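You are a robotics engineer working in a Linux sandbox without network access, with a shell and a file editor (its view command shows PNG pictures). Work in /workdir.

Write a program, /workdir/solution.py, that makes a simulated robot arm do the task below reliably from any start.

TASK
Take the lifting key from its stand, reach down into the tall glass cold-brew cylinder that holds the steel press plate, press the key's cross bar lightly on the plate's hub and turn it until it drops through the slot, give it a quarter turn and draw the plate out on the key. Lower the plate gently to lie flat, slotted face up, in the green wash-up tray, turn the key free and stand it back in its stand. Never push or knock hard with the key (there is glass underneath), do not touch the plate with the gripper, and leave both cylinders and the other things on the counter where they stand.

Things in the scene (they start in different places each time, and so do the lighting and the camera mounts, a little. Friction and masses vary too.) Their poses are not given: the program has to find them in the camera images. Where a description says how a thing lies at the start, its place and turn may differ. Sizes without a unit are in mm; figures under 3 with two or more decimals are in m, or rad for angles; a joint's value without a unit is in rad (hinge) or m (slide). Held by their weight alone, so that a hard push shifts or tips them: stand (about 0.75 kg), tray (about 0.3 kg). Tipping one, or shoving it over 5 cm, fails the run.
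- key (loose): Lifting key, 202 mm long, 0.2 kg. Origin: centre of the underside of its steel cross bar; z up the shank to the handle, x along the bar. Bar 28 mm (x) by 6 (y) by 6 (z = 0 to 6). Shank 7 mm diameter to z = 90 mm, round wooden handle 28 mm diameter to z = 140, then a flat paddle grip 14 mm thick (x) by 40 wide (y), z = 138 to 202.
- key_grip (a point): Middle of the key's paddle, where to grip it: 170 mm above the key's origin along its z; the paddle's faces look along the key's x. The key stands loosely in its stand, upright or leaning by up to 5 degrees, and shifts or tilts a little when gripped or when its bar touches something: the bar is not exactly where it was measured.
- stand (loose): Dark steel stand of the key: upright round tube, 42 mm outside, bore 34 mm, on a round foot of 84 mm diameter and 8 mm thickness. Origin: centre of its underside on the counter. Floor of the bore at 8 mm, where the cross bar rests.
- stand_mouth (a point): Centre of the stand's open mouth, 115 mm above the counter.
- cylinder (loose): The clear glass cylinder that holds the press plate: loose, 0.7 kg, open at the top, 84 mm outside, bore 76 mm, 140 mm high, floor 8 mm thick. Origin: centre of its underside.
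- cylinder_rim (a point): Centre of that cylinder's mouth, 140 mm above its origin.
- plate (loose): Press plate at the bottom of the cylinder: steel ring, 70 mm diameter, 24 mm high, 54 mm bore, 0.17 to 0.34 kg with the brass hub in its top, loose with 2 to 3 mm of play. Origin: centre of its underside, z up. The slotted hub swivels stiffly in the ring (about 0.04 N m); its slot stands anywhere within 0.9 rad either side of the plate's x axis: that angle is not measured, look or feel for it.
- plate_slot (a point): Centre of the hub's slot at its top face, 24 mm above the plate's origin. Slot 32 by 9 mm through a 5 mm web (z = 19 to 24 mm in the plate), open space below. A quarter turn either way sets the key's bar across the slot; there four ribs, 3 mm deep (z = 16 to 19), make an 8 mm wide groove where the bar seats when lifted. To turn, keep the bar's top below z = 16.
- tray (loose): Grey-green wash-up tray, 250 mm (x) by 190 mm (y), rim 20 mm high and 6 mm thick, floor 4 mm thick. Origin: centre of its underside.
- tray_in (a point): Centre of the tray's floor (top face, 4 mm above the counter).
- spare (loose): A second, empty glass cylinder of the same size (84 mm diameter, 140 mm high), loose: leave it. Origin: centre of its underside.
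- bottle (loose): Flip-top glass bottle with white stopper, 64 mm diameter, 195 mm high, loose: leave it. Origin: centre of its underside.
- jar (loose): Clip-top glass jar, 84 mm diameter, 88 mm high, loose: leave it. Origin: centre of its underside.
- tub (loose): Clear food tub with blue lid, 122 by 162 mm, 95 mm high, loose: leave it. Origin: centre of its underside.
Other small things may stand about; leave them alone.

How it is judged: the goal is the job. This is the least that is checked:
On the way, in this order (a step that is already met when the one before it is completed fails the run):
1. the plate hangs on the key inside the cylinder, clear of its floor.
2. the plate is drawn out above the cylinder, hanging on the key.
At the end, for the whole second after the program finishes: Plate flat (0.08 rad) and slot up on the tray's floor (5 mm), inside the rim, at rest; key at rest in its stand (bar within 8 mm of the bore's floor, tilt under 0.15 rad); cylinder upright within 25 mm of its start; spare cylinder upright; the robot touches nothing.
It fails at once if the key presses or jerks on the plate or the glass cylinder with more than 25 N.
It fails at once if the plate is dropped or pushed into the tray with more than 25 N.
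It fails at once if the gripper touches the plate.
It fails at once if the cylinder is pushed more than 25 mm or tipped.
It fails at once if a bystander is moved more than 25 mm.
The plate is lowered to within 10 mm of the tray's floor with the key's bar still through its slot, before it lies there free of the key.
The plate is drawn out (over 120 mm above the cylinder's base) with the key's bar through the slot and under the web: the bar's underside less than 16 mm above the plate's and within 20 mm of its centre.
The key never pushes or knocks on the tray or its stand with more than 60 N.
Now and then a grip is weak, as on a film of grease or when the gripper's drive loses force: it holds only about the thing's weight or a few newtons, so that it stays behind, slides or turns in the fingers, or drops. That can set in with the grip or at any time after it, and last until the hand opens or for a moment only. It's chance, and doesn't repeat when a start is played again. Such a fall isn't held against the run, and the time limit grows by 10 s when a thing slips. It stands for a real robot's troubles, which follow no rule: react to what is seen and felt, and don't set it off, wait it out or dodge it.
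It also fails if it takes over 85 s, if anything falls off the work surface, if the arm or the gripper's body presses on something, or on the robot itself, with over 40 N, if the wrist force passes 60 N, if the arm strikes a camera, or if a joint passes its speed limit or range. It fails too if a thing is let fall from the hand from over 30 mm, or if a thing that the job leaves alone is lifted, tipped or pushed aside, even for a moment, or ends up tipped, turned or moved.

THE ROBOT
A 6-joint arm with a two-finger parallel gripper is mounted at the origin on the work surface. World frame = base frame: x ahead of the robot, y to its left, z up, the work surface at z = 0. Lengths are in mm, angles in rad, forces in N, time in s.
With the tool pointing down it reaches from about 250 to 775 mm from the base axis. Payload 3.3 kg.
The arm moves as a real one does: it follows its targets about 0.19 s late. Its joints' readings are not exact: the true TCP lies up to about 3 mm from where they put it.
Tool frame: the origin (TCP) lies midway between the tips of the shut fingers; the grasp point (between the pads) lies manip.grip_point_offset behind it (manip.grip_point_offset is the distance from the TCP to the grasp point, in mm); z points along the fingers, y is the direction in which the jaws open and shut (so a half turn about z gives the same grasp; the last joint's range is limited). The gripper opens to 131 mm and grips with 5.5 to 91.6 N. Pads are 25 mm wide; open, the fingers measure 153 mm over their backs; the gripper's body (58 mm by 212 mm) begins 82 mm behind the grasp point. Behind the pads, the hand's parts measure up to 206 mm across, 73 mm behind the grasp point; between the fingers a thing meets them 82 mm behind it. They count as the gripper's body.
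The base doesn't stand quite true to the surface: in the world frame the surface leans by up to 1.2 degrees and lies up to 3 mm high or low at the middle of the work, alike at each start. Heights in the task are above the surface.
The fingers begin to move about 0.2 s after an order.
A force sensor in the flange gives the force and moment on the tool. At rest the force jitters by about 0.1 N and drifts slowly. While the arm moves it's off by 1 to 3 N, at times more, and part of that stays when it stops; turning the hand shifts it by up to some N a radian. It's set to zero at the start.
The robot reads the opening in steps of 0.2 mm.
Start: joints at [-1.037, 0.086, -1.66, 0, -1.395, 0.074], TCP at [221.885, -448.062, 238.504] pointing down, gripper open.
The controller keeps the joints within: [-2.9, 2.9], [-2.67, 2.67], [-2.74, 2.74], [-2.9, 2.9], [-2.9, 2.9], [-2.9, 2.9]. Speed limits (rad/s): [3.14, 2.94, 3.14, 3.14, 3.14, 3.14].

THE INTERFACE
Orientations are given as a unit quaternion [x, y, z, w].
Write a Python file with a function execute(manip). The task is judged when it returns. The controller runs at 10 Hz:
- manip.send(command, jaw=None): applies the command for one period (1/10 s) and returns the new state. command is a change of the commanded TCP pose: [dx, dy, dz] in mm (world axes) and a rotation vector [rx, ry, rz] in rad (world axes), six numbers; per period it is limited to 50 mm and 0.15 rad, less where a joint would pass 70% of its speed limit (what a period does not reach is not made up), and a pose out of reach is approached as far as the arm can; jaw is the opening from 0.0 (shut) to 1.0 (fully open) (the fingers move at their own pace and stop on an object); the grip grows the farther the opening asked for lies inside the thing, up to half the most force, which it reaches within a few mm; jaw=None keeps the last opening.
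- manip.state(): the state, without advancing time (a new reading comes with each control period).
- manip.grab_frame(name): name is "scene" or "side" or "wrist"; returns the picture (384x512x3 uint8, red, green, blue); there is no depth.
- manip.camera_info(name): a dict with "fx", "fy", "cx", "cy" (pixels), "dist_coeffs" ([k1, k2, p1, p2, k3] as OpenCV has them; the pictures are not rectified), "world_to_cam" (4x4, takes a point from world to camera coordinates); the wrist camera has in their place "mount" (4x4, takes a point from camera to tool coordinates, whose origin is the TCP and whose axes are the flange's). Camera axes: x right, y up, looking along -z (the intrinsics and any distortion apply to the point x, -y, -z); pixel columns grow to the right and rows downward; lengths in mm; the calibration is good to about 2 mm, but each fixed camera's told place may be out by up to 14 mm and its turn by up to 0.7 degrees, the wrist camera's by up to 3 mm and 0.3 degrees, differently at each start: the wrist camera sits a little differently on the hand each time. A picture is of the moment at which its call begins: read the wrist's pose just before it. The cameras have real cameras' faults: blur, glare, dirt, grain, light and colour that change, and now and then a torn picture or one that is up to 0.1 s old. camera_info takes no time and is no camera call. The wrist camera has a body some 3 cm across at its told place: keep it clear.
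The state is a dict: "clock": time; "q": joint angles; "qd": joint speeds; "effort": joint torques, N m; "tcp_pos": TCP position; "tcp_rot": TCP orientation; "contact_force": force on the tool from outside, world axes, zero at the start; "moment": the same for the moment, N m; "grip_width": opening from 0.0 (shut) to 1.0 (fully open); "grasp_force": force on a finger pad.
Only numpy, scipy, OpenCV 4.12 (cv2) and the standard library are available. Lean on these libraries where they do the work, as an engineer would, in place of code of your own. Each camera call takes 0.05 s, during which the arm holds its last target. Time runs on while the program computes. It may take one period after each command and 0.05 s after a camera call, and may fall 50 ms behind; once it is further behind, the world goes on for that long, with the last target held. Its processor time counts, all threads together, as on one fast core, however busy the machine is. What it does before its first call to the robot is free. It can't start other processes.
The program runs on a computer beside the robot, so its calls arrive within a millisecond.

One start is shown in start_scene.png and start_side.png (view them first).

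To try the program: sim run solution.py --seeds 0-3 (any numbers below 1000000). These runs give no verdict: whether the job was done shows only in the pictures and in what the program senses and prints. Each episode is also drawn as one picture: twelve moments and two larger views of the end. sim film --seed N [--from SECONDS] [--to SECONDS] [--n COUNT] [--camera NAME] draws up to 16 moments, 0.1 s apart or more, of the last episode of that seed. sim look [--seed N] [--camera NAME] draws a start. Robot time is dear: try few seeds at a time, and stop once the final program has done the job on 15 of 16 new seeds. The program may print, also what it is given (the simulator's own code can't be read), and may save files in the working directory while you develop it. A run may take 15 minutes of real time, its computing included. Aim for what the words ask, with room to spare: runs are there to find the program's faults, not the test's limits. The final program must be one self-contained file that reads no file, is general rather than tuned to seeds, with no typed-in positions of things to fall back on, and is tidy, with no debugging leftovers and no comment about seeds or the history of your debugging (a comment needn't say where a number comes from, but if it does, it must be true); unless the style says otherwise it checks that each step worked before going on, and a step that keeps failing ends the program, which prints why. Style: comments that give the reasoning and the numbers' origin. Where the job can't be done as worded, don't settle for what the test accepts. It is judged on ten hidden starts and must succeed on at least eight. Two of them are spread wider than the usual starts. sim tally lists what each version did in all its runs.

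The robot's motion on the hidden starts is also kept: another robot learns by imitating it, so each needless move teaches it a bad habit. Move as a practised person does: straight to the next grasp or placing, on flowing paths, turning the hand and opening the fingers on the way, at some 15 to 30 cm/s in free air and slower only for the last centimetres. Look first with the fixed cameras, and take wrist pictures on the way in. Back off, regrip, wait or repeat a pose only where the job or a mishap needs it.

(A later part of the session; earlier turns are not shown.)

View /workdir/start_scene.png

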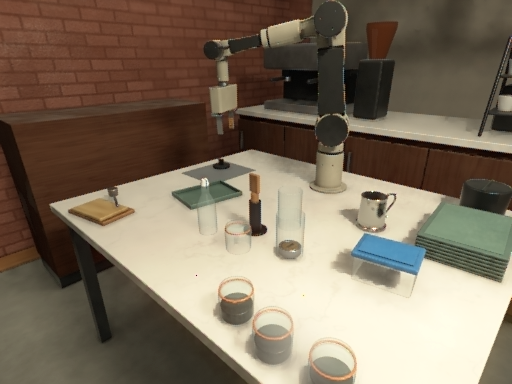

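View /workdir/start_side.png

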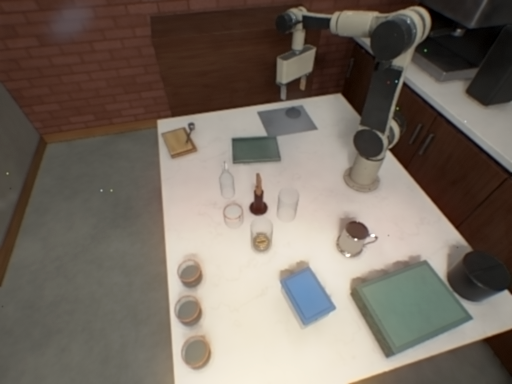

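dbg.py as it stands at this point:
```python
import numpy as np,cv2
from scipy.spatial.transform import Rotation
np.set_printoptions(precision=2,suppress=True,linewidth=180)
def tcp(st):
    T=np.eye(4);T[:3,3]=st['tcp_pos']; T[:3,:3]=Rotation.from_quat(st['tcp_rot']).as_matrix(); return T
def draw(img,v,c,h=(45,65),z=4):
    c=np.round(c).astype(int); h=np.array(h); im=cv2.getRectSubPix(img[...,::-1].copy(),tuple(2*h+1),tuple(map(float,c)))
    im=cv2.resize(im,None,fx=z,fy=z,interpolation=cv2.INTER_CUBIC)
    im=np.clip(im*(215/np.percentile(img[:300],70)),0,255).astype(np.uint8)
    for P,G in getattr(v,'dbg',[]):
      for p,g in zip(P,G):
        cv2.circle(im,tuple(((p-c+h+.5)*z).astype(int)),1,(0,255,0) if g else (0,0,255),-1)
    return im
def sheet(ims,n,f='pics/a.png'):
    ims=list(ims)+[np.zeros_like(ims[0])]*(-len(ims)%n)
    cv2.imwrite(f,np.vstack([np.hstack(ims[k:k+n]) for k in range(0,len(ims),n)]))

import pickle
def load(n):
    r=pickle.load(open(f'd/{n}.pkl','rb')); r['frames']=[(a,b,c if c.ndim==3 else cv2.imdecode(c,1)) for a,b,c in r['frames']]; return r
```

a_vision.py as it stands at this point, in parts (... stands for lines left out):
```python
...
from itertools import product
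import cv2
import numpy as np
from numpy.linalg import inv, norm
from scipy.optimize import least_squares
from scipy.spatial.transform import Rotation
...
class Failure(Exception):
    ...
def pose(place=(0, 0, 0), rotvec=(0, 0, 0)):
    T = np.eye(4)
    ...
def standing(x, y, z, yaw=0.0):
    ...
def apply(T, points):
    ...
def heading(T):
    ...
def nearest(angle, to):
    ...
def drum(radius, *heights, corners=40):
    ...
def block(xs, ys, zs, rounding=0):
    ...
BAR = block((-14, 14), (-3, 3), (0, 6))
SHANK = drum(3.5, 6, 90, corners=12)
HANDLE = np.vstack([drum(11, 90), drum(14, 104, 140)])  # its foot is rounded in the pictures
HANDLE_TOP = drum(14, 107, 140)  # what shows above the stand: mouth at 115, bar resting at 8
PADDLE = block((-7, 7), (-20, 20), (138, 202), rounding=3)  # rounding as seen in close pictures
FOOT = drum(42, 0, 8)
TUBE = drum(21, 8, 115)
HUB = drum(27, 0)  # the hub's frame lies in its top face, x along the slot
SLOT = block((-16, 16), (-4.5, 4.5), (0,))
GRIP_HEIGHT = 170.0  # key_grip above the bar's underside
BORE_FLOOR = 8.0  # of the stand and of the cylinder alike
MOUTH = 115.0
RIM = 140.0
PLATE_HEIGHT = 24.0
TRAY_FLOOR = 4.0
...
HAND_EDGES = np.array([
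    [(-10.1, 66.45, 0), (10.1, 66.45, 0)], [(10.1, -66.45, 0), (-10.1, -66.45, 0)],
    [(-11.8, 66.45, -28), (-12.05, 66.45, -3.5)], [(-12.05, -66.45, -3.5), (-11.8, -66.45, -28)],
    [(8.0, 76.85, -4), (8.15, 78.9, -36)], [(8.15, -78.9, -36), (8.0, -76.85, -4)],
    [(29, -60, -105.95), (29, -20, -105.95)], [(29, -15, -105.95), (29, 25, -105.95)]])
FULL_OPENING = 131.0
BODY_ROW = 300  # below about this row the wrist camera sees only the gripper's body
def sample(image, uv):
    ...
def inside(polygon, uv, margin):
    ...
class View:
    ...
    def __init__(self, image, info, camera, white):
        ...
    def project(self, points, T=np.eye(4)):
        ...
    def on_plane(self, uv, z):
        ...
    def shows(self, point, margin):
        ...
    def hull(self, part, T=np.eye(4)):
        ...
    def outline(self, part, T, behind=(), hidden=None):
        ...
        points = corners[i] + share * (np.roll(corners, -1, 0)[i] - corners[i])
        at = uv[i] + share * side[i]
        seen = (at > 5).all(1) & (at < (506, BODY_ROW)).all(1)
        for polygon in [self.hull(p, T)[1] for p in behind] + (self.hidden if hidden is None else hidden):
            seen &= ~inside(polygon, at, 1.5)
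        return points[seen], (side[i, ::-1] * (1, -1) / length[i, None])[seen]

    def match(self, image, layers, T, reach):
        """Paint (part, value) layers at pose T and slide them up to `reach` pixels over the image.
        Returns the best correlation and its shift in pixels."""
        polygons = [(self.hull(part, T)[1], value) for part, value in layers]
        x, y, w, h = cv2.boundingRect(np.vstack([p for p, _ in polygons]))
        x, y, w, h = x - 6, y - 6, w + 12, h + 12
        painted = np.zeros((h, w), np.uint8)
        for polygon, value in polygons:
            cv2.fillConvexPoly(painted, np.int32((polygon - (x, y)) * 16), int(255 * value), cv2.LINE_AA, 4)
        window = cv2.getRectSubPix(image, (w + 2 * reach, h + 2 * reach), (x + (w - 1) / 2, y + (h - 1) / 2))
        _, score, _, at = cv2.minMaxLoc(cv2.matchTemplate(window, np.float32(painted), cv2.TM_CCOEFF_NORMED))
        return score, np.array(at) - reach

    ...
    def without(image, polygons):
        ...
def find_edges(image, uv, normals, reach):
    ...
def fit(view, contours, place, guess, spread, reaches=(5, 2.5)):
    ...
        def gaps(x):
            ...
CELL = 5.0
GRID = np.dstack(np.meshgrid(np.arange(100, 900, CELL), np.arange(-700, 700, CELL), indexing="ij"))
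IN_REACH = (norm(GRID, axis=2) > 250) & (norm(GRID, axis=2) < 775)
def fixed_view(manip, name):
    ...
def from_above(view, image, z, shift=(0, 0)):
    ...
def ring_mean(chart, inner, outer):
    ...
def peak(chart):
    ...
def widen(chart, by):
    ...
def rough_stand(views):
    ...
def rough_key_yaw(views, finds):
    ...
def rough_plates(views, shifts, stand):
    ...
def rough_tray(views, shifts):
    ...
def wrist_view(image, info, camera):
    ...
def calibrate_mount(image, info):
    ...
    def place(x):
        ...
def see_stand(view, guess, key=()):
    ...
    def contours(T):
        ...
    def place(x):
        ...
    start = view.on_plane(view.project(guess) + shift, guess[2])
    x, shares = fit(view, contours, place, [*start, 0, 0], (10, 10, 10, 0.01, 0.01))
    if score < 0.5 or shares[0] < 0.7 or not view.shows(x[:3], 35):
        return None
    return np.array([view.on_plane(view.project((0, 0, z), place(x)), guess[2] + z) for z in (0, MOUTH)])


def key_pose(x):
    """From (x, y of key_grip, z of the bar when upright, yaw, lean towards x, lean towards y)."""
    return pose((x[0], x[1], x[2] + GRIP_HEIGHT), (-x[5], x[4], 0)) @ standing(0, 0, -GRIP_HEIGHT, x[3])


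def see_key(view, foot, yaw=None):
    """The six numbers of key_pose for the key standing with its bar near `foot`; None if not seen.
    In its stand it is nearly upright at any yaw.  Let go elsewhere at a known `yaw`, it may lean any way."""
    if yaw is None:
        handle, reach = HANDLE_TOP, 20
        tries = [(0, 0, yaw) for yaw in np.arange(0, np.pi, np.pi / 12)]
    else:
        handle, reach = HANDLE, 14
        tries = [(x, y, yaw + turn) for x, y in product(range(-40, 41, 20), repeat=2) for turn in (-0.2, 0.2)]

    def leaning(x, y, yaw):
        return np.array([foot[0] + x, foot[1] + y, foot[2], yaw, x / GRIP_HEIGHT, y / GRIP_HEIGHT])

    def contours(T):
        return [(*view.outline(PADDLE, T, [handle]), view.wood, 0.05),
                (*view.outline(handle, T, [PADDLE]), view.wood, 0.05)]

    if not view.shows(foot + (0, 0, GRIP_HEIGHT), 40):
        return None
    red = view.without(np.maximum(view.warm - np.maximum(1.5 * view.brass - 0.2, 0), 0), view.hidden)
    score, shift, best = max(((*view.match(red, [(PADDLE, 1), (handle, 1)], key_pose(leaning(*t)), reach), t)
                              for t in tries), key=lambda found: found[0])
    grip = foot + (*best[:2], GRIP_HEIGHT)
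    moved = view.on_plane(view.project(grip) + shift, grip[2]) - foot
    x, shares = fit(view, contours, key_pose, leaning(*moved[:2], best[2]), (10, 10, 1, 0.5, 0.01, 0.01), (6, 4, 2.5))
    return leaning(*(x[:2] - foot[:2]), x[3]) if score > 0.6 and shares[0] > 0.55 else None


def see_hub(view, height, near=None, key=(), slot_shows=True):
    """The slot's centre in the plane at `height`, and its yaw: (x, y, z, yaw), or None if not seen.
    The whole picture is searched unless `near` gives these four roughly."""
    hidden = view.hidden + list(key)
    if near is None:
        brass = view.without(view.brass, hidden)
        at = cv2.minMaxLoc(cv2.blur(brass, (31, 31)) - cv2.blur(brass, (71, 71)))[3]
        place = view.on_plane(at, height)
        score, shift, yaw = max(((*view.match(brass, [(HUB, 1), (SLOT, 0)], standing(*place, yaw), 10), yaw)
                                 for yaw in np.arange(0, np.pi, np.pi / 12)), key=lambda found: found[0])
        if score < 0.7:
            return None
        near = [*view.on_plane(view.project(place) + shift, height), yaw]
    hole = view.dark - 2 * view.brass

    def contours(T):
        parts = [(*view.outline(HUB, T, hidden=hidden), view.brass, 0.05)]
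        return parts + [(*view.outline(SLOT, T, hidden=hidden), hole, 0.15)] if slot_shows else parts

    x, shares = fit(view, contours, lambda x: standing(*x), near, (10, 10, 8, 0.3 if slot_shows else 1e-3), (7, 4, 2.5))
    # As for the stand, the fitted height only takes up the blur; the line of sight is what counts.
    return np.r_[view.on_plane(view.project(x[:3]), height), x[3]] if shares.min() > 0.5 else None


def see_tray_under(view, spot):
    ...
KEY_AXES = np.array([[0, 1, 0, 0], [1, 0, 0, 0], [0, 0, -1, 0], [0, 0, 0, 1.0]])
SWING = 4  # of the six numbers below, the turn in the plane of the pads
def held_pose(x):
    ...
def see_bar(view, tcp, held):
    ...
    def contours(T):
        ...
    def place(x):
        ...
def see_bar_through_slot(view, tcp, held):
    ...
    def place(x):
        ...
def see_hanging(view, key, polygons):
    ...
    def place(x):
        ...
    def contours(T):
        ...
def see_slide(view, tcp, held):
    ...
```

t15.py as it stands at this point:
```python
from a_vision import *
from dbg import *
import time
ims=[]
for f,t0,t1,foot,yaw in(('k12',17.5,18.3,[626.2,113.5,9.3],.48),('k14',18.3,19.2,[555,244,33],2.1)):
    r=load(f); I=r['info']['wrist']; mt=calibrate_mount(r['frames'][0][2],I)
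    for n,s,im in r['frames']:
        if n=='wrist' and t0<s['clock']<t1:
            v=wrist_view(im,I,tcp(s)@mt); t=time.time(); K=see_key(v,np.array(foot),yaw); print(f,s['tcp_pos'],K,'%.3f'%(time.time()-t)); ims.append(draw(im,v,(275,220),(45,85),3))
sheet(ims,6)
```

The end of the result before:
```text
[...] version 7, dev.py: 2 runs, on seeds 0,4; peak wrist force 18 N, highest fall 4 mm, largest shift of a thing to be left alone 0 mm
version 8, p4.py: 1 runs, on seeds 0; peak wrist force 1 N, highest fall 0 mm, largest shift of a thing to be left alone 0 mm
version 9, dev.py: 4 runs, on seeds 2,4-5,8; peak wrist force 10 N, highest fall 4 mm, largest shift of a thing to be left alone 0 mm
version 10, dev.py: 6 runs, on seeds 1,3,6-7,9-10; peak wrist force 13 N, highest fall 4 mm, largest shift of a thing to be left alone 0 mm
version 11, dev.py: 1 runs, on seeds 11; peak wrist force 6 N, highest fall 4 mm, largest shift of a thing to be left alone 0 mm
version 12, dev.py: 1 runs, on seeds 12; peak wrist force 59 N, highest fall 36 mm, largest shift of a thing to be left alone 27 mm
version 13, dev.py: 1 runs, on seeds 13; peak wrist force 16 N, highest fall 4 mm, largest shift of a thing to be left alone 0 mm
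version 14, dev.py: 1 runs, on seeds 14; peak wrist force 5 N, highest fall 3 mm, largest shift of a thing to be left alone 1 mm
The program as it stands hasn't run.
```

```bash
cd /workdir && cat > t16.py <<'E'
from a_vision import *
from dbg import *
ims=[]
for f,t0,t1 in(('k12',17.5,18.3),('k14',18.3,19.2)):
    r=load(f); I=r['info']['wrist']; mt=calibrate_mount(r['frames'][0][2],I)
    fr=[(s,im) for n,s,im in r['frames'] if n=='wrist' and t0<s['clock']<t1]
    for s,im in (fr[0],fr[-1]):
        v=wrist_view(im,I,tcp(s)@mt); print(s['tcp_pos'])
        ims.append(draw(im,v,(275,220),(45,85),3))
        for a in (v.warm*2,v.brass*2,(v.r-v.g)/(v.light+.3)*3,v.g/v.r):
            g=cv2.getRectSubPix(np.float32(a),(91,171),(275,220)); ims.append(cv2.cvtColor(cv2.resize(np.uint8(np.clip(g,0,1)*255),None,fx=3,fy=3),cv2.COLOR_GRAY2BGR))
sheet(ims,10)
E
python3 t16.py
```

View /workdir/pics/a.png

```text
[625.82 112.91 253.02]
[635.63  95.07 215.34]
[554.76 248.26 300.52]
[554.19 247.26 319.15]
```

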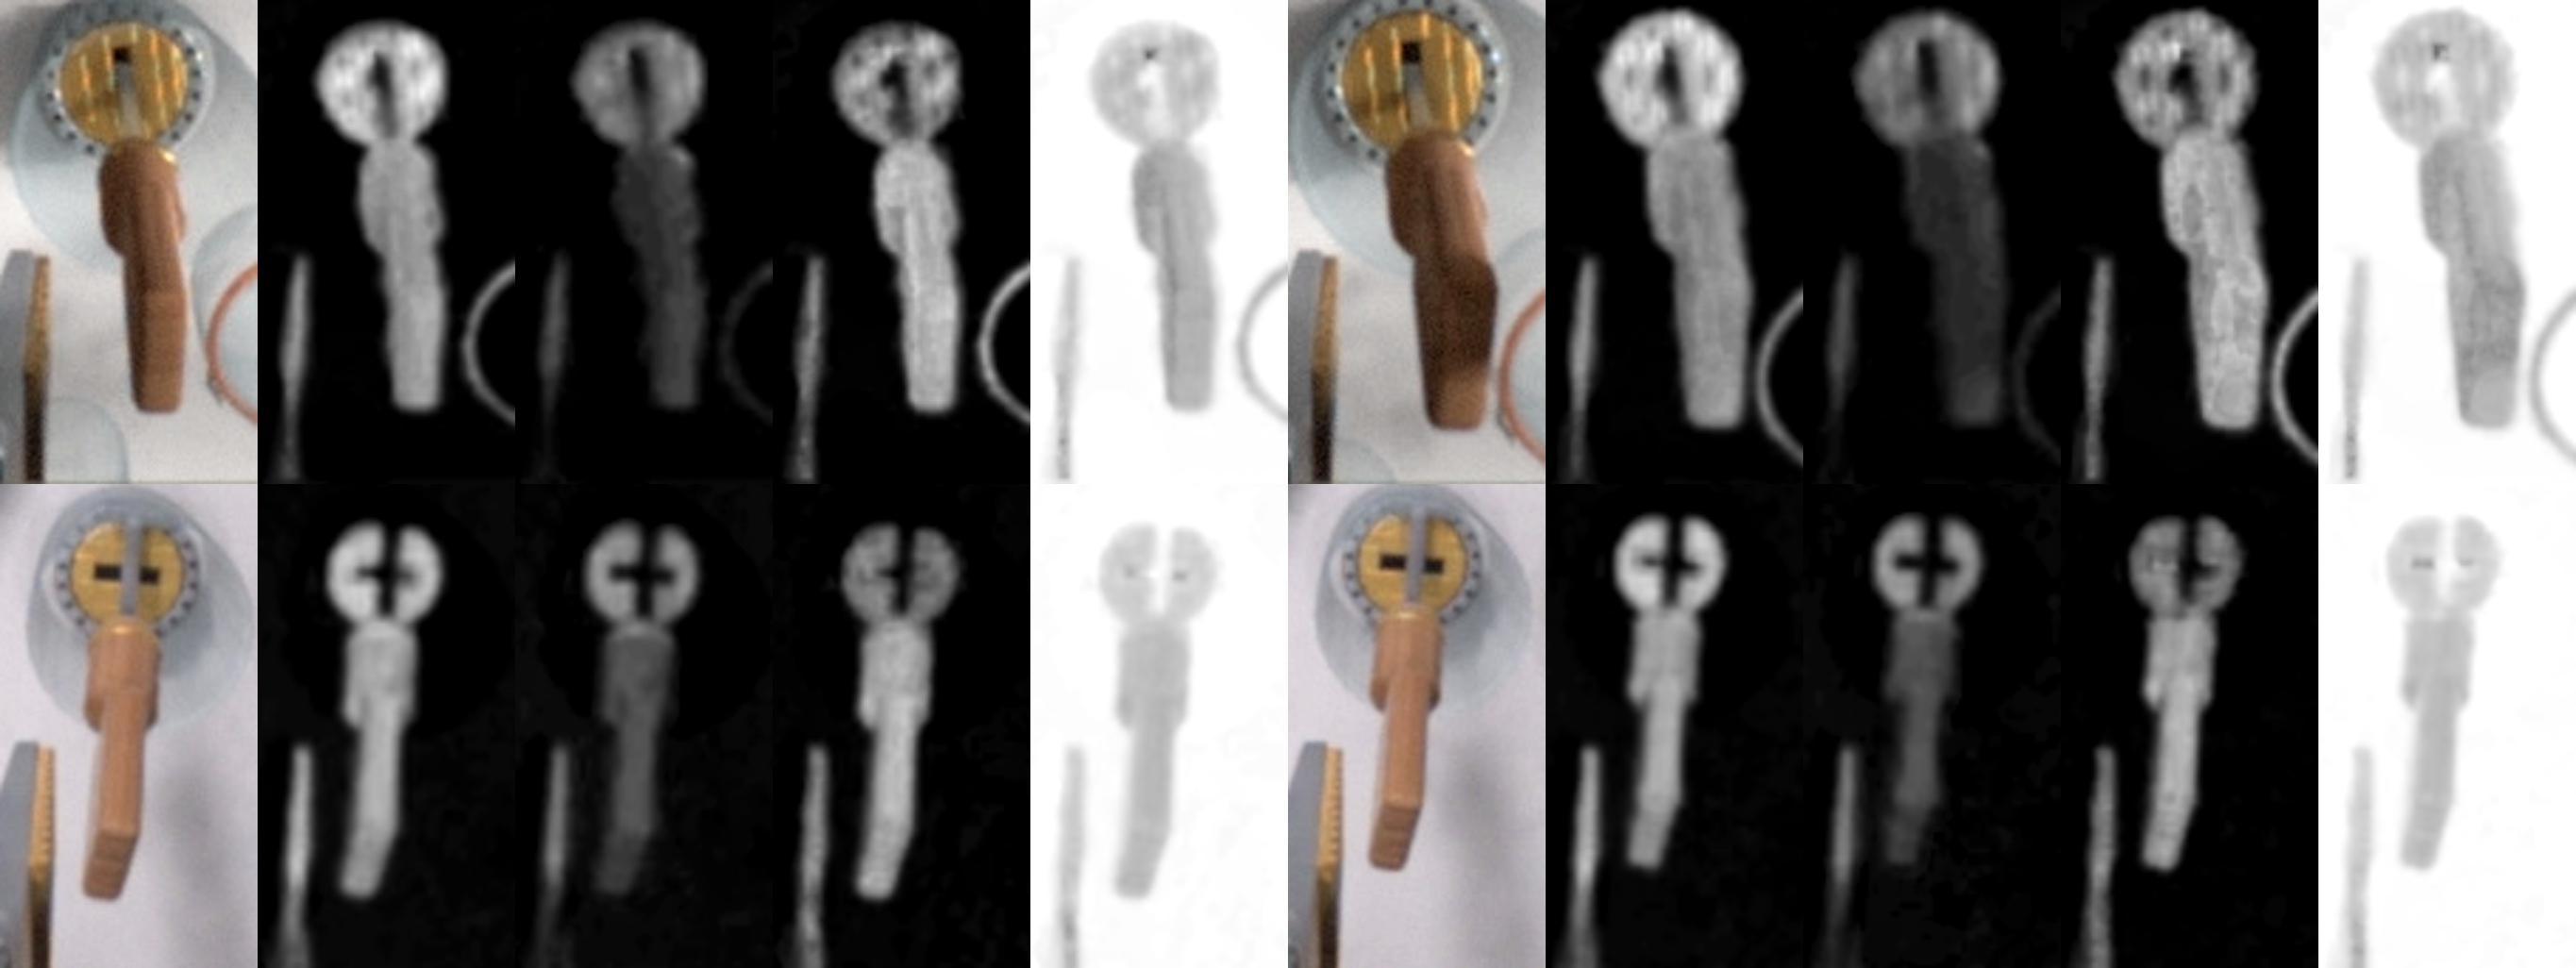

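```bash
cd /workdir && cp a_vision.py a_old.py && python3 - <<'E'
s=open('a_vision.py').read()
i=s.index('def key_pose(x):'); j=s.index('def see_hub(')
s=s[:i]+'''def key_pose(x):
    """From the place of the bar (x, y, z), the yaw, and the x and y of key_grip."""
    lean = np.subtract(x[4:], x[:2]) / GRIP_HEIGHT
    lean *= 1 + lean @ lean / 6  # from sine to angle
    return pose(x[:3], (-lean[1], lean[0], 0)) @ standing(0, 0, 0, x[3])


def see_key(view, foot, let_go_at=None, play=3.0):
    """The six numbers of key_pose for the key standing with its bar within `play` of `foot`; None if not seen.
    In its stand it is nearly upright.  Let go over the hub at the yaw `let_go_at`, it may lean any way."""
    if not view.shows(foot + (0, 0, GRIP_HEIGHT), 40):
        return None
    handle, masks = HANDLE_TOP, view.hidden
    if let_go_at is not None:
        handle, masks = HANDLE, masks + [view.hull(drum(30, 0, PLATE_HEIGHT), pose(foot))[1]]  # brass can look red
    red = view.without(np.clip((view.r - view.g) / (view.light + 0.3), 0, 0.15), masks)  # alike in sun and shade

    def best_match(options):
        matches = [(*view.match(red, [(PADDLE, 1), (handle, 1)], key_pose([*foot, yaw, *(foot[:2] + lean)]), 20),
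                    lean, yaw) for lean, yaw in options]
        return max(matches, key=lambda match: match[0])

    def contours(T):
        return [(*view.outline(PADDLE, T, [handle]), view.wood, 0.05),
                (*view.outline(handle, T, [PADDLE]), view.wood, 0.05)]

    lean = (0, 0)
    if let_go_at is not None:  # from one wall of the cylinder to the other, the grip lies 70 mm beside the bar
        lean = best_match((lean, let_go_at) for lean in product(range(-60, 61, 20), repeat=2) if norm(lean) < 70)[2]
    score, shift, _, yaw = best_match((lean, yaw) for yaw in np.arange(0, np.pi, np.pi / 12))
    grip = foot + (*lean, np.sqrt(GRIP_HEIGHT ** 2 - norm(lean) ** 2))
    moved = (view.on_plane(view.project(grip) + shift, grip[2]) - grip)[:2]
    guess = [*(foot[:2] + moved * min(1, play / (norm(moved) + 1e-9))), foot[2], yaw, *(grip[:2] + moved)]
    x, shares = fit(view, contours, key_pose, guess, (play / 10, play / 10, 1, 0.5, 10, 10), (6, 4, 2.5))
    return np.r_[x[:2], foot[2], x[3:]] if score > 0.6 and shares[0] > 0.55 else None


'''+s[j:]
open('a_vision.py','w').write(s)
E
sed -i 's/for f,t0,t1,foot,yaw in((.k12.,17.5,18.3,\[626.2,113.5,9.3\],.48),(.k14.,18.3,19.2,\[555,244,33\],2.1))/for f,t0,t1,foot,yaw,play in(("k12",17.5,18.3,[626.2,113.5,9.3],.48,3),("k14",18.3,19.2,[555,244,33.],2.1,24))/; s/np.array(foot),yaw)/np.array(foot),yaw,play)/' t15.py; python3 t15.py
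cat > t17.py <<'E'
import a_vision as N, a_old as O
from dbg import *
for f in ['h%d'%i for i in range(11)]+['k11','k13']:
    r=load(f); I=r['info']['wrist']; mt=N.calibrate_mount(r['frames'][0][2],I)
    V=[N.wrist_view(im,I,tcp(s)@mt) for n,s,im in r['frames'][3:] if n=='wrist' and s['clock']<6 and s['grip_width']>.3 and s['tcp_pos'][2]>210]
    g=[s for s in r['states'] if s['grasp_force']>5][0]; st=np.r_[g['tcp_pos'][:2],0]
    out=[]
    for v in V[-8:]:
        a=N.see_stand(v,st)
        if a is None: continue
        foot=a[0]+(0,0,8); n=N.see_key(v,foot); o=O.see_key(v,foot)
        out.append('N-' if n is None else 'O-' if o is None else '%.1f,%.1f,%.2f'%(n[4]-o[0],n[5]-o[1],N.nearest(n[3],o[3])-o[3]))
    print(f,*out,sep='  ')
E
python3 t17.py
```

View /workdir/pics/a.png

```text
k12 [625.82 112.91 253.02] [627.74 110.91   9.3    0.54 636.85  93.06] 0.092
k12 [626.64 113.11 268.1 ] [627.74 110.91   9.3    0.53 636.89  92.86] 0.087
k12 [629.01 111.23 272.23] [627.77 110.94   9.3    0.53 637.31  92.88] 0.101
k12 [631.89 101.96 259.41] [625.63 116.49   9.3    0.54 641.37  86.76] 0.109
k12 [636.1   96.34 238.86] [625.51 116.37   9.3    0.53 641.34  86.42] 0.113
k12 [635.63  95.07 215.34] [625.5  116.36   9.3    0.5  641.78  86.47] 0.106
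k14 [554.76 248.26 300.52] None 0.108
k14 [554.48 248.09 311.88] [552.44 240.65  33.     2.15 531.32 239.26] 0.097
k14 [554.21 247.59 316.97] [552.81 240.64  33.     2.15 530.35 238.61] 0.084
k14 [554.17 247.31 318.54] [548.78 237.63  33.     2.17 529.98 238.36] 0.089
k14 [554.14 247.25 318.94] [548.26 237.4   33.     2.16 530.14 238.32] 0.093
k14 [554.19 247.26 319.15] [548.97 238.27  33.     2.17 530.28 238.56] 0.092
Traceback (most recent call last):
  File "/workdir/t17.py", line 4, in <module>
    r=load(f); I=r['info']['wrist']; mt=N.calibrate_mount(r['frames'][0][2],I)
  File "/workdir/dbg.py", line 20, in load
    r=pickle.load(open(f'd/{n}.pkl','rb')); r['frames']=[(a,b,c if c.ndim==3 else cv2.imdecode(c,1)) for a,b,c in r['frames']]; return r
_pickle.UnpicklingError: pickle data was truncated
```

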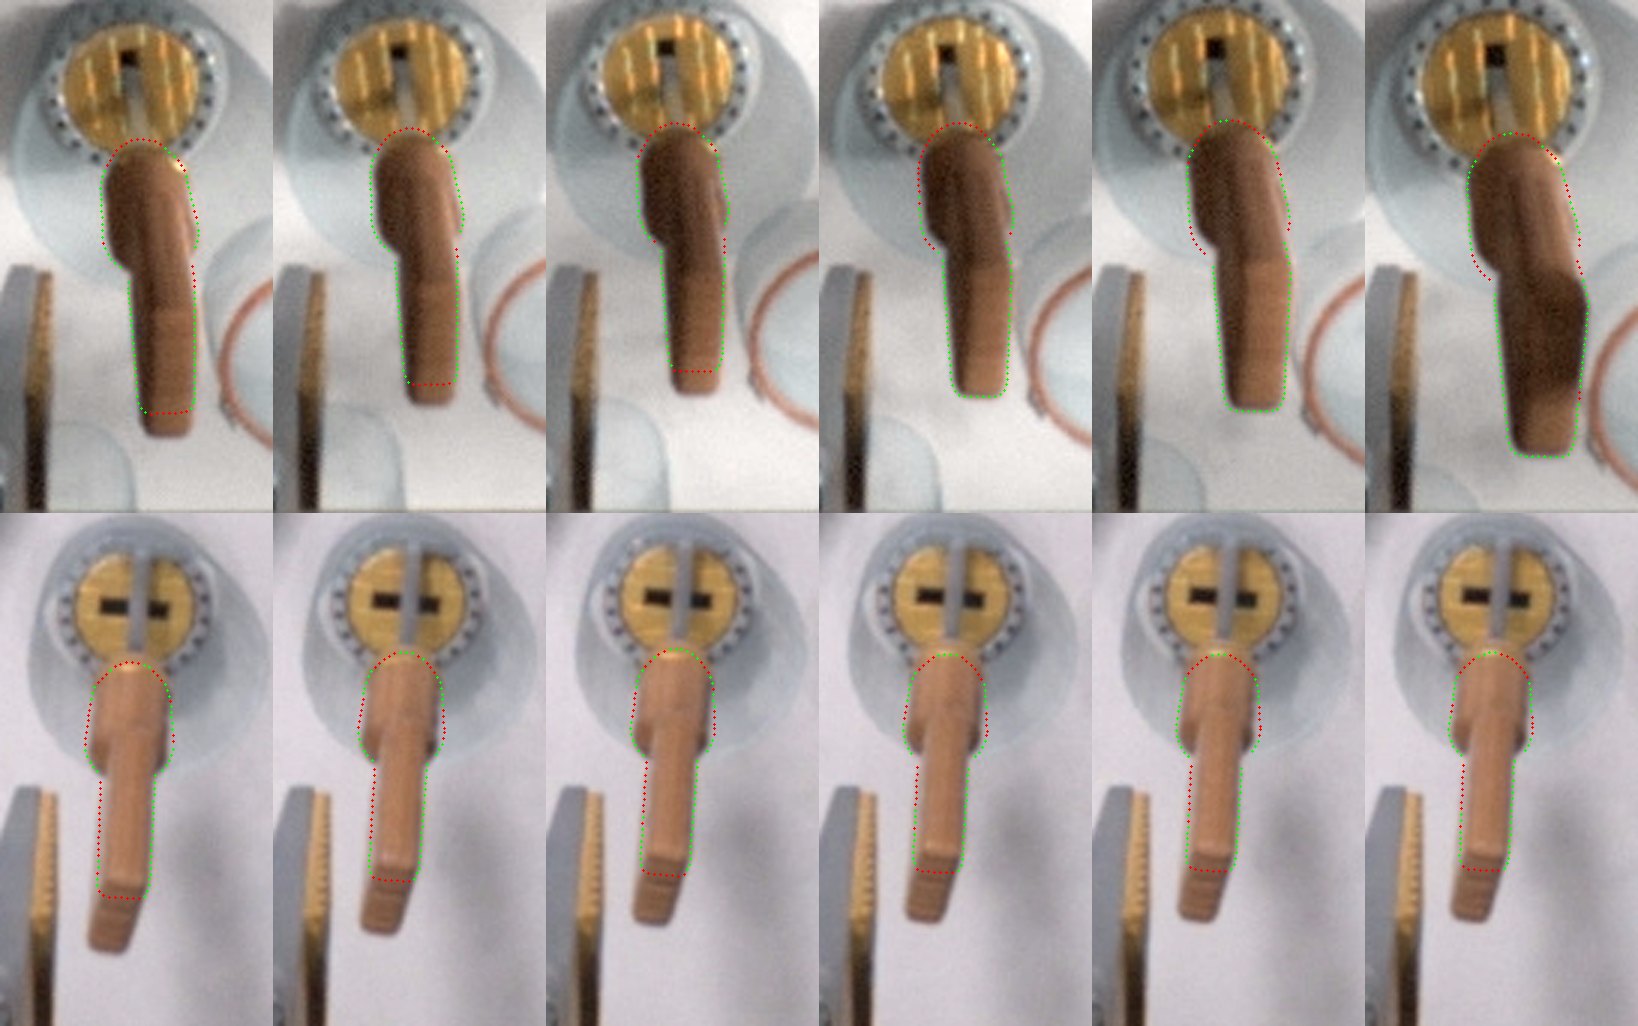

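```bash
cd /workdir && python3 - <<'E'
s=open('a_vision.py').read()
s=s.replace('def match(self, image, layers, T, reach):','def match(self, image, layers, T, reach, border=6):')
s=s.replace('x, y, w, h = x - 6, y - 6, w + 12, h + 12','x, y, w, h = x - border, y - border, w + 2 * border, h + 2 * border')
s=s.replace("key_pose([*foot, yaw, *(foot[:2] + lean)]), 20),","key_pose([*foot, yaw, *(foot[:2] + lean)]), 20, 20),")
open('a_vision.py','w').write(s)
E
python3 t15.py; sed -i "s/range(11)/range(1,11)/" t17.py; python3 t17.py
```

View /workdir/pics/a.png

```text
k12 [625.82 112.91 253.02] [625.52 116.38   9.3    0.52 640.85  87.05] 0.109
k12 [626.64 113.11 268.1 ] [625.63 116.42   9.3    0.52 640.39  87.56] 0.106
k12 [629.01 111.23 272.23] [629.   112.73   9.3    0.52 640.7   87.73] 0.103
k12 [631.89 101.96 259.41] [625.85 116.52   9.3    0.53 641.43  86.73] 0.110
k12 [636.1   96.34 238.86] [628.97 112.5    9.3    0.53 641.24  86.52] 0.108
k12 [635.63  95.07 215.34] [625.5  116.36   9.3    0.5  641.78  86.47] 0.115
k14 [554.76 248.26 300.52] [549.58 238.52  33.     2.17 531.28 239.43] 0.111
k14 [554.48 248.09 311.88] [547.65 236.5   33.     2.14 529.59 237.95] 0.105
k14 [554.21 247.59 316.97] [547.03 236.51  33.     2.16 526.94 236.64] 0.099
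k14 [554.17 247.31 318.54] [547.32 236.5   33.     2.16 530.49 238.57] 0.099
k14 [554.14 247.25 318.94] [548.12 237.7   33.     2.14 528.58 237.26] 0.096
k14 [554.19 247.26 319.15] [547.42 237.14  33.     2.15 529.77 238.03] 0.100
h1  0.1,0.3,0.00  -0.0,0.4,-0.00  -0.2,0.1,-0.01  -0.3,0.2,0.02  -0.2,-0.1,0.01  -0.2,-0.5,0.01
h2  -0.5,-0.2,0.01  -0.5,-0.0,0.02  -0.4,-0.2,0.01  -0.3,-0.0,0.01  -0.2,-0.2,0.00  -0.0,0.2,-0.00  -0.1,0.1,-0.00  -0.5,-0.7,0.01
h3  N-  -0.1,0.2,-0.01  -0.3,-0.0,-0.00  -0.4,-0.4,-0.02  -0.2,0.1,-0.01  -0.3,0.3,-0.01  -0.5,0.9,0.00  -0.5,0.5,-0.00
h4  N-  -0.4,0.8,-0.03  O-  -0.5,-0.1,-0.02  -0.4,0.1,-0.01  -0.3,0.3,0.00  -0.4,0.1,-0.01  -0.4,0.2,-0.01
h5  -0.6,0.1,-0.02  -0.7,-0.1,-0.00  -0.4,-0.0,-0.01  -0.5,0.0,-0.01  -0.4,-0.5,0.00  -0.3,-0.5,-0.01  -0.2,-0.3,0.00  -0.1,0.0,0.00
h6  N-  0.0,-0.1,0.01  -0.0,0.3,-0.00  -0.2,-0.0,0.03  0.1,0.2,-0.01  0.2,-0.0,-0.01  0.1,-0.2,-0.00  0.1,-0.2,-0.01
h7  N-  -0.0,-0.0,0.00  -0.1,0.1,0.01  0.0,0.1,-0.01  0.0,0.0,-0.00  0.1,-0.1,0.00  0.1,-0.4,-0.01  -0.1,-0.3,-0.00
h8  -0.2,0.4,-0.01  O-  -0.3,0.2,-0.00  -0.1,-0.0,0.00  -0.1,-0.2,-0.00  -0.3,-0.3,-0.01  -0.3,-0.3,-0.00  -0.2,-0.3,-0.01
h9  N-  -0.1,0.3,-0.00  -0.5,0.3,-0.04  -0.1,0.5,-0.00  -0.3,0.6,-0.01  -0.3,0.5,-0.01
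h10  N-  0.3,-0.1,0.00  0.0,0.0,0.01  0.2,-0.2,-0.02  0.2,-0.5,-0.03  -0.1,-0.4,0.00  0.1,-0.8,0.01  N-
k11  -0.2,-0.3,0.01  -0.1,0.0,-0.01  0.1,-0.1,-0.03  0.0,0.0,-0.03  -0.1,-0.1,0.00
k13  -0.1,-0.1,-0.00  N-  -0.0,0.0,-0.00  -0.0,0.4,0.02  -0.5,0.3,-0.01  -0.2,0.4,0.00  -0.4,0.3,0.01  -0.0,0.0,-0.01
```

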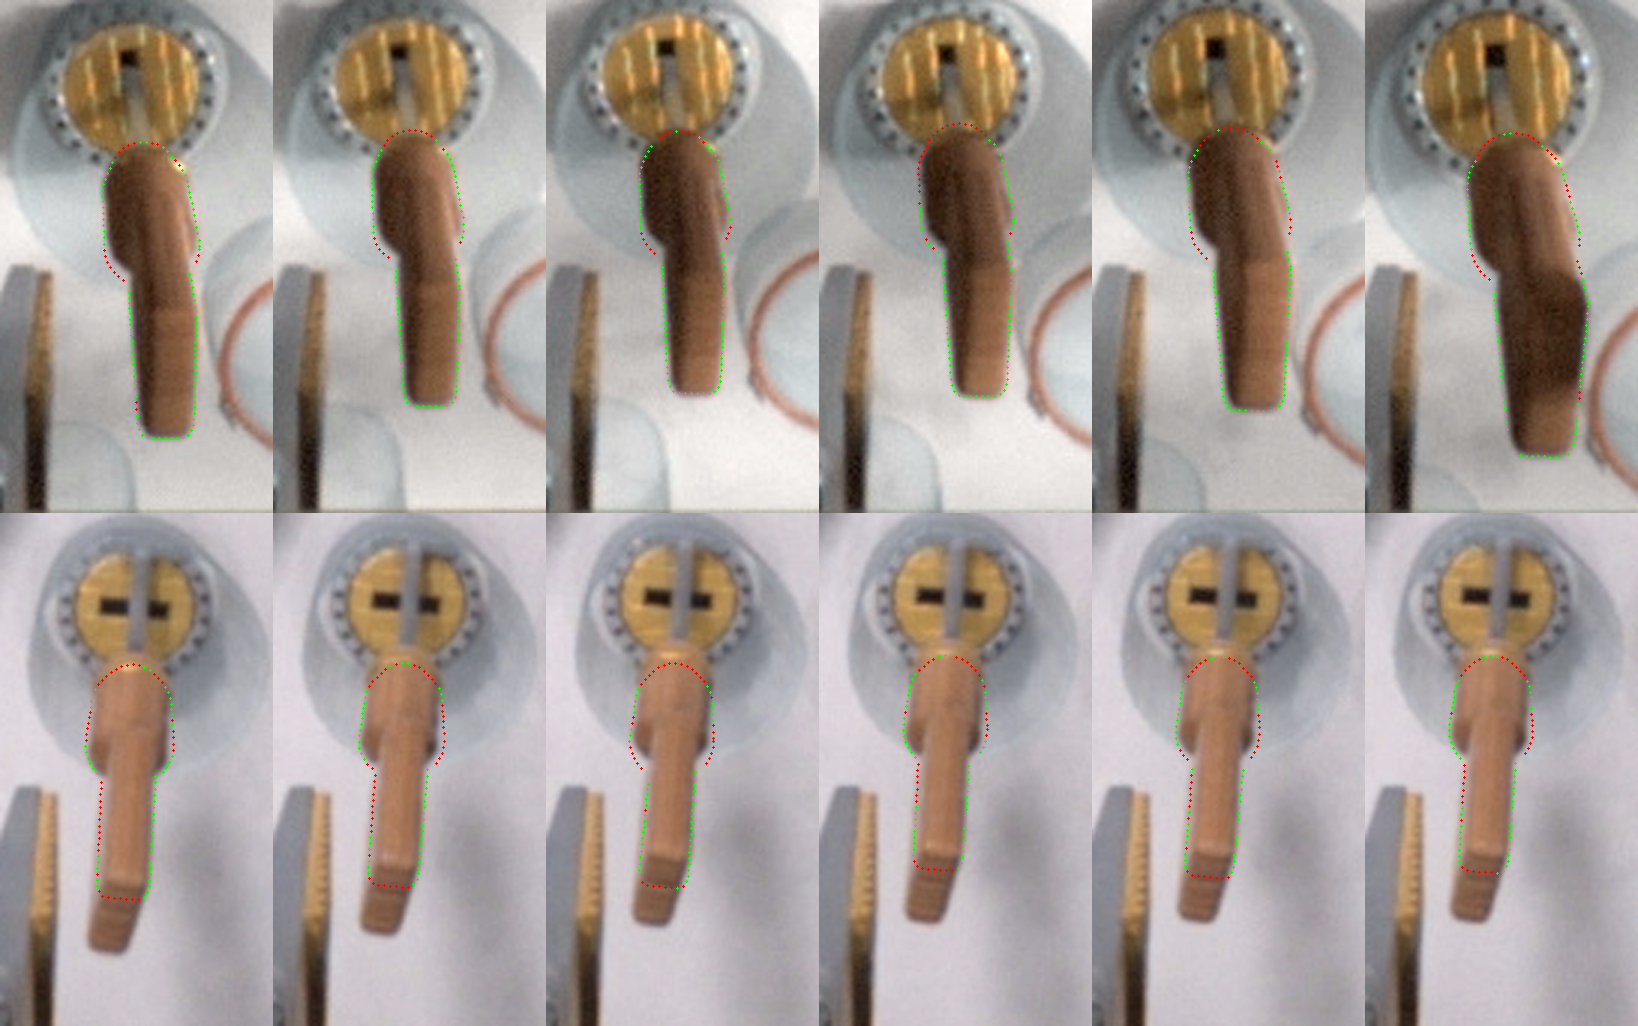

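```bash
cd /workdir && python3 - <<'E'
s=open('a_vision.py').read()
i=s.index('    def best_match(options):'); j=s.index('def see_hub(')
s=s[:i]+'''    def leaning(aside, yaw):
        """With the handle on the rim and the bar slid to the far wall, the grip lies 45 mm aside."""
        return np.r_[foot[:2] - np.multiply(aside, play / 45), foot[2], yaw, foot[:2] + aside]

    def best_match(options):
        matches = [(*view.match(red, [(PADDLE, 1), (handle, 1)], key_pose(leaning(*option)), 20, border=20), *option)
                   for option in options]
        return max(matches, key=lambda match: match[0])

    def contours(T):
        return [(*view.outline(PADDLE, T, [handle]), view.wood, 0.05),
                (*view.outline(handle, T, [PADDLE]), view.wood, 0.05)]

    aside = (0, 0)
    if let_go_at is not None:
        aside = best_match((xy, let_go_at) for xy in product(range(-45, 46, 15), repeat=2) if norm(xy) < 50)[2]
    score, shift, _, yaw = best_match((aside, yaw) for yaw in np.arange(0, np.pi, np.pi / 12))
    guess = leaning(aside, yaw)
    grip = apply(key_pose(guess), (0, 0, GRIP_HEIGHT))
    guess[4:] = view.on_plane(view.project(grip) + shift, grip[2])[:2]
    x, shares = fit(view, contours, key_pose, guess, (play / 10, play / 10, 1, 0.5, 10, 10), (6, 4, 2.5))
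    return np.r_[x[:2], foot[2], x[3:]] if score > 0.6 and shares[0] > 0.55 else None


'''+s[j:]
open('a_vision.py','w').write(s)
E
sed -i 's/2.1,24/2.1,32/' t15.py; python3 t15.py; python3 t17.py
```

View /workdir/pics/a.png

```text
k12 [625.82 112.91 253.02] [625.26 115.51   9.3    0.53 640.82  87.02] 0.138
k12 [626.64 113.11 268.1 ] [625.27 115.52   9.3    0.52 640.3   87.62] 0.134
k12 [629.01 111.23 272.23] [625.3  115.56   9.3    0.53 640.8   87.48] 0.131
k12 [631.89 101.96 259.41] [625.28 115.57   9.3    0.54 641.3   86.76] 0.120
k12 [636.1   96.34 238.86] [626.26 114.52   9.3    0.53 641.31  86.36] 0.125
k12 [635.63  95.07 215.34] [625.24 115.49   9.3    0.5  641.74  86.41] 0.134
k14 [554.76 248.26 300.52] [564.36 248.06  33.     2.13 525.68 235.57] 0.147
k14 [554.48 248.09 311.88] [564.38 247.19  33.     2.13 524.76 234.72] 0.136
k14 [554.21 247.59 316.97] [565.12 246.65  33.     2.13 524.31 234.31] 0.141
k14 [554.17 247.31 318.54] [565.05 247.51  33.     2.14 524.67 234.53] 0.139
k14 [554.14 247.25 318.94] [566.06 248.47  33.     2.16 524.57 234.57] 0.083
k14 [554.19 247.26 319.15] [565.95 248.45  33.     2.13 524.56 234.52] 0.089
h1  0.0,0.1,-0.00  N-  -0.3,0.2,-0.00  -0.2,0.1,0.01  -0.1,-0.3,0.00  -0.3,-0.8,0.01
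h2  -0.4,-0.3,0.00  -0.3,-0.2,0.01  -0.3,-0.2,0.01  -0.2,-0.2,0.00  -0.2,-0.5,-0.00  0.1,0.1,-0.00  0.2,0.3,-0.00  -0.2,-0.9,-0.00
h3  N-  -0.1,0.1,-0.00  -0.1,0.0,-0.00  -0.3,-0.2,-0.02  -0.1,0.1,-0.00  -0.3,0.3,-0.01  -0.5,0.9,0.00  -0.4,0.5,-0.00
h4  -0.5,0.0,0.00  -0.5,0.2,-0.02  O-  -0.6,-0.4,-0.03  -0.3,-0.1,-0.01  -0.2,0.1,-0.00  -0.3,0.0,-0.01  -0.4,0.2,-0.01
h5  -0.8,0.1,-0.03  -0.9,-0.2,-0.01  -0.6,-0.1,-0.01  -0.6,0.0,-0.01  -0.6,-0.7,0.00  -0.5,-0.8,-0.01  -0.4,-0.7,0.01  0.1,0.6,-0.00
h6  N-  -0.0,-0.3,-0.01  0.1,0.0,-0.01  -0.1,-0.2,0.02  0.2,-0.0,-0.02  0.2,-0.3,-0.01  0.1,-0.4,0.00  0.1,-0.2,-0.01
h7  N-  0.0,-0.4,0.00  N-  -0.3,0.1,0.05  -0.0,-0.3,0.01  0.1,-0.5,0.01  0.0,-0.9,-0.01  -0.1,-0.6,-0.01
h8  -0.1,-0.1,-0.01  N-  -0.2,-0.2,0.00  -0.1,-0.1,-0.00  -0.1,-0.6,-0.04  -0.4,-0.9,-0.00  -0.4,-0.8,0.00  -0.4,-0.7,-0.00
h9  N-  -0.0,0.0,-0.00  -0.4,0.1,-0.05  -0.0,0.3,-0.00  -0.1,0.4,-0.00  -0.2,0.5,-0.00
h10  N-  0.4,-0.2,-0.00  0.4,-0.5,0.00  0.2,-0.3,-0.03  0.3,-0.8,-0.02  0.1,-0.8,-0.00  0.2,-1.1,0.01  0.2,-1.1,-0.03
k11  -0.1,-0.4,0.02  -0.2,-0.2,-0.00  -0.1,0.0,0.00  -0.0,-0.1,-0.01  -0.1,-0.2,-0.00
k13  -0.1,-0.3,-0.01  N-  -0.2,0.1,-0.00  -0.1,0.3,0.02  -0.6,0.3,-0.00  -0.8,0.3,-0.03  -0.5,0.3,0.01  -0.4,0.0,0.00
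```

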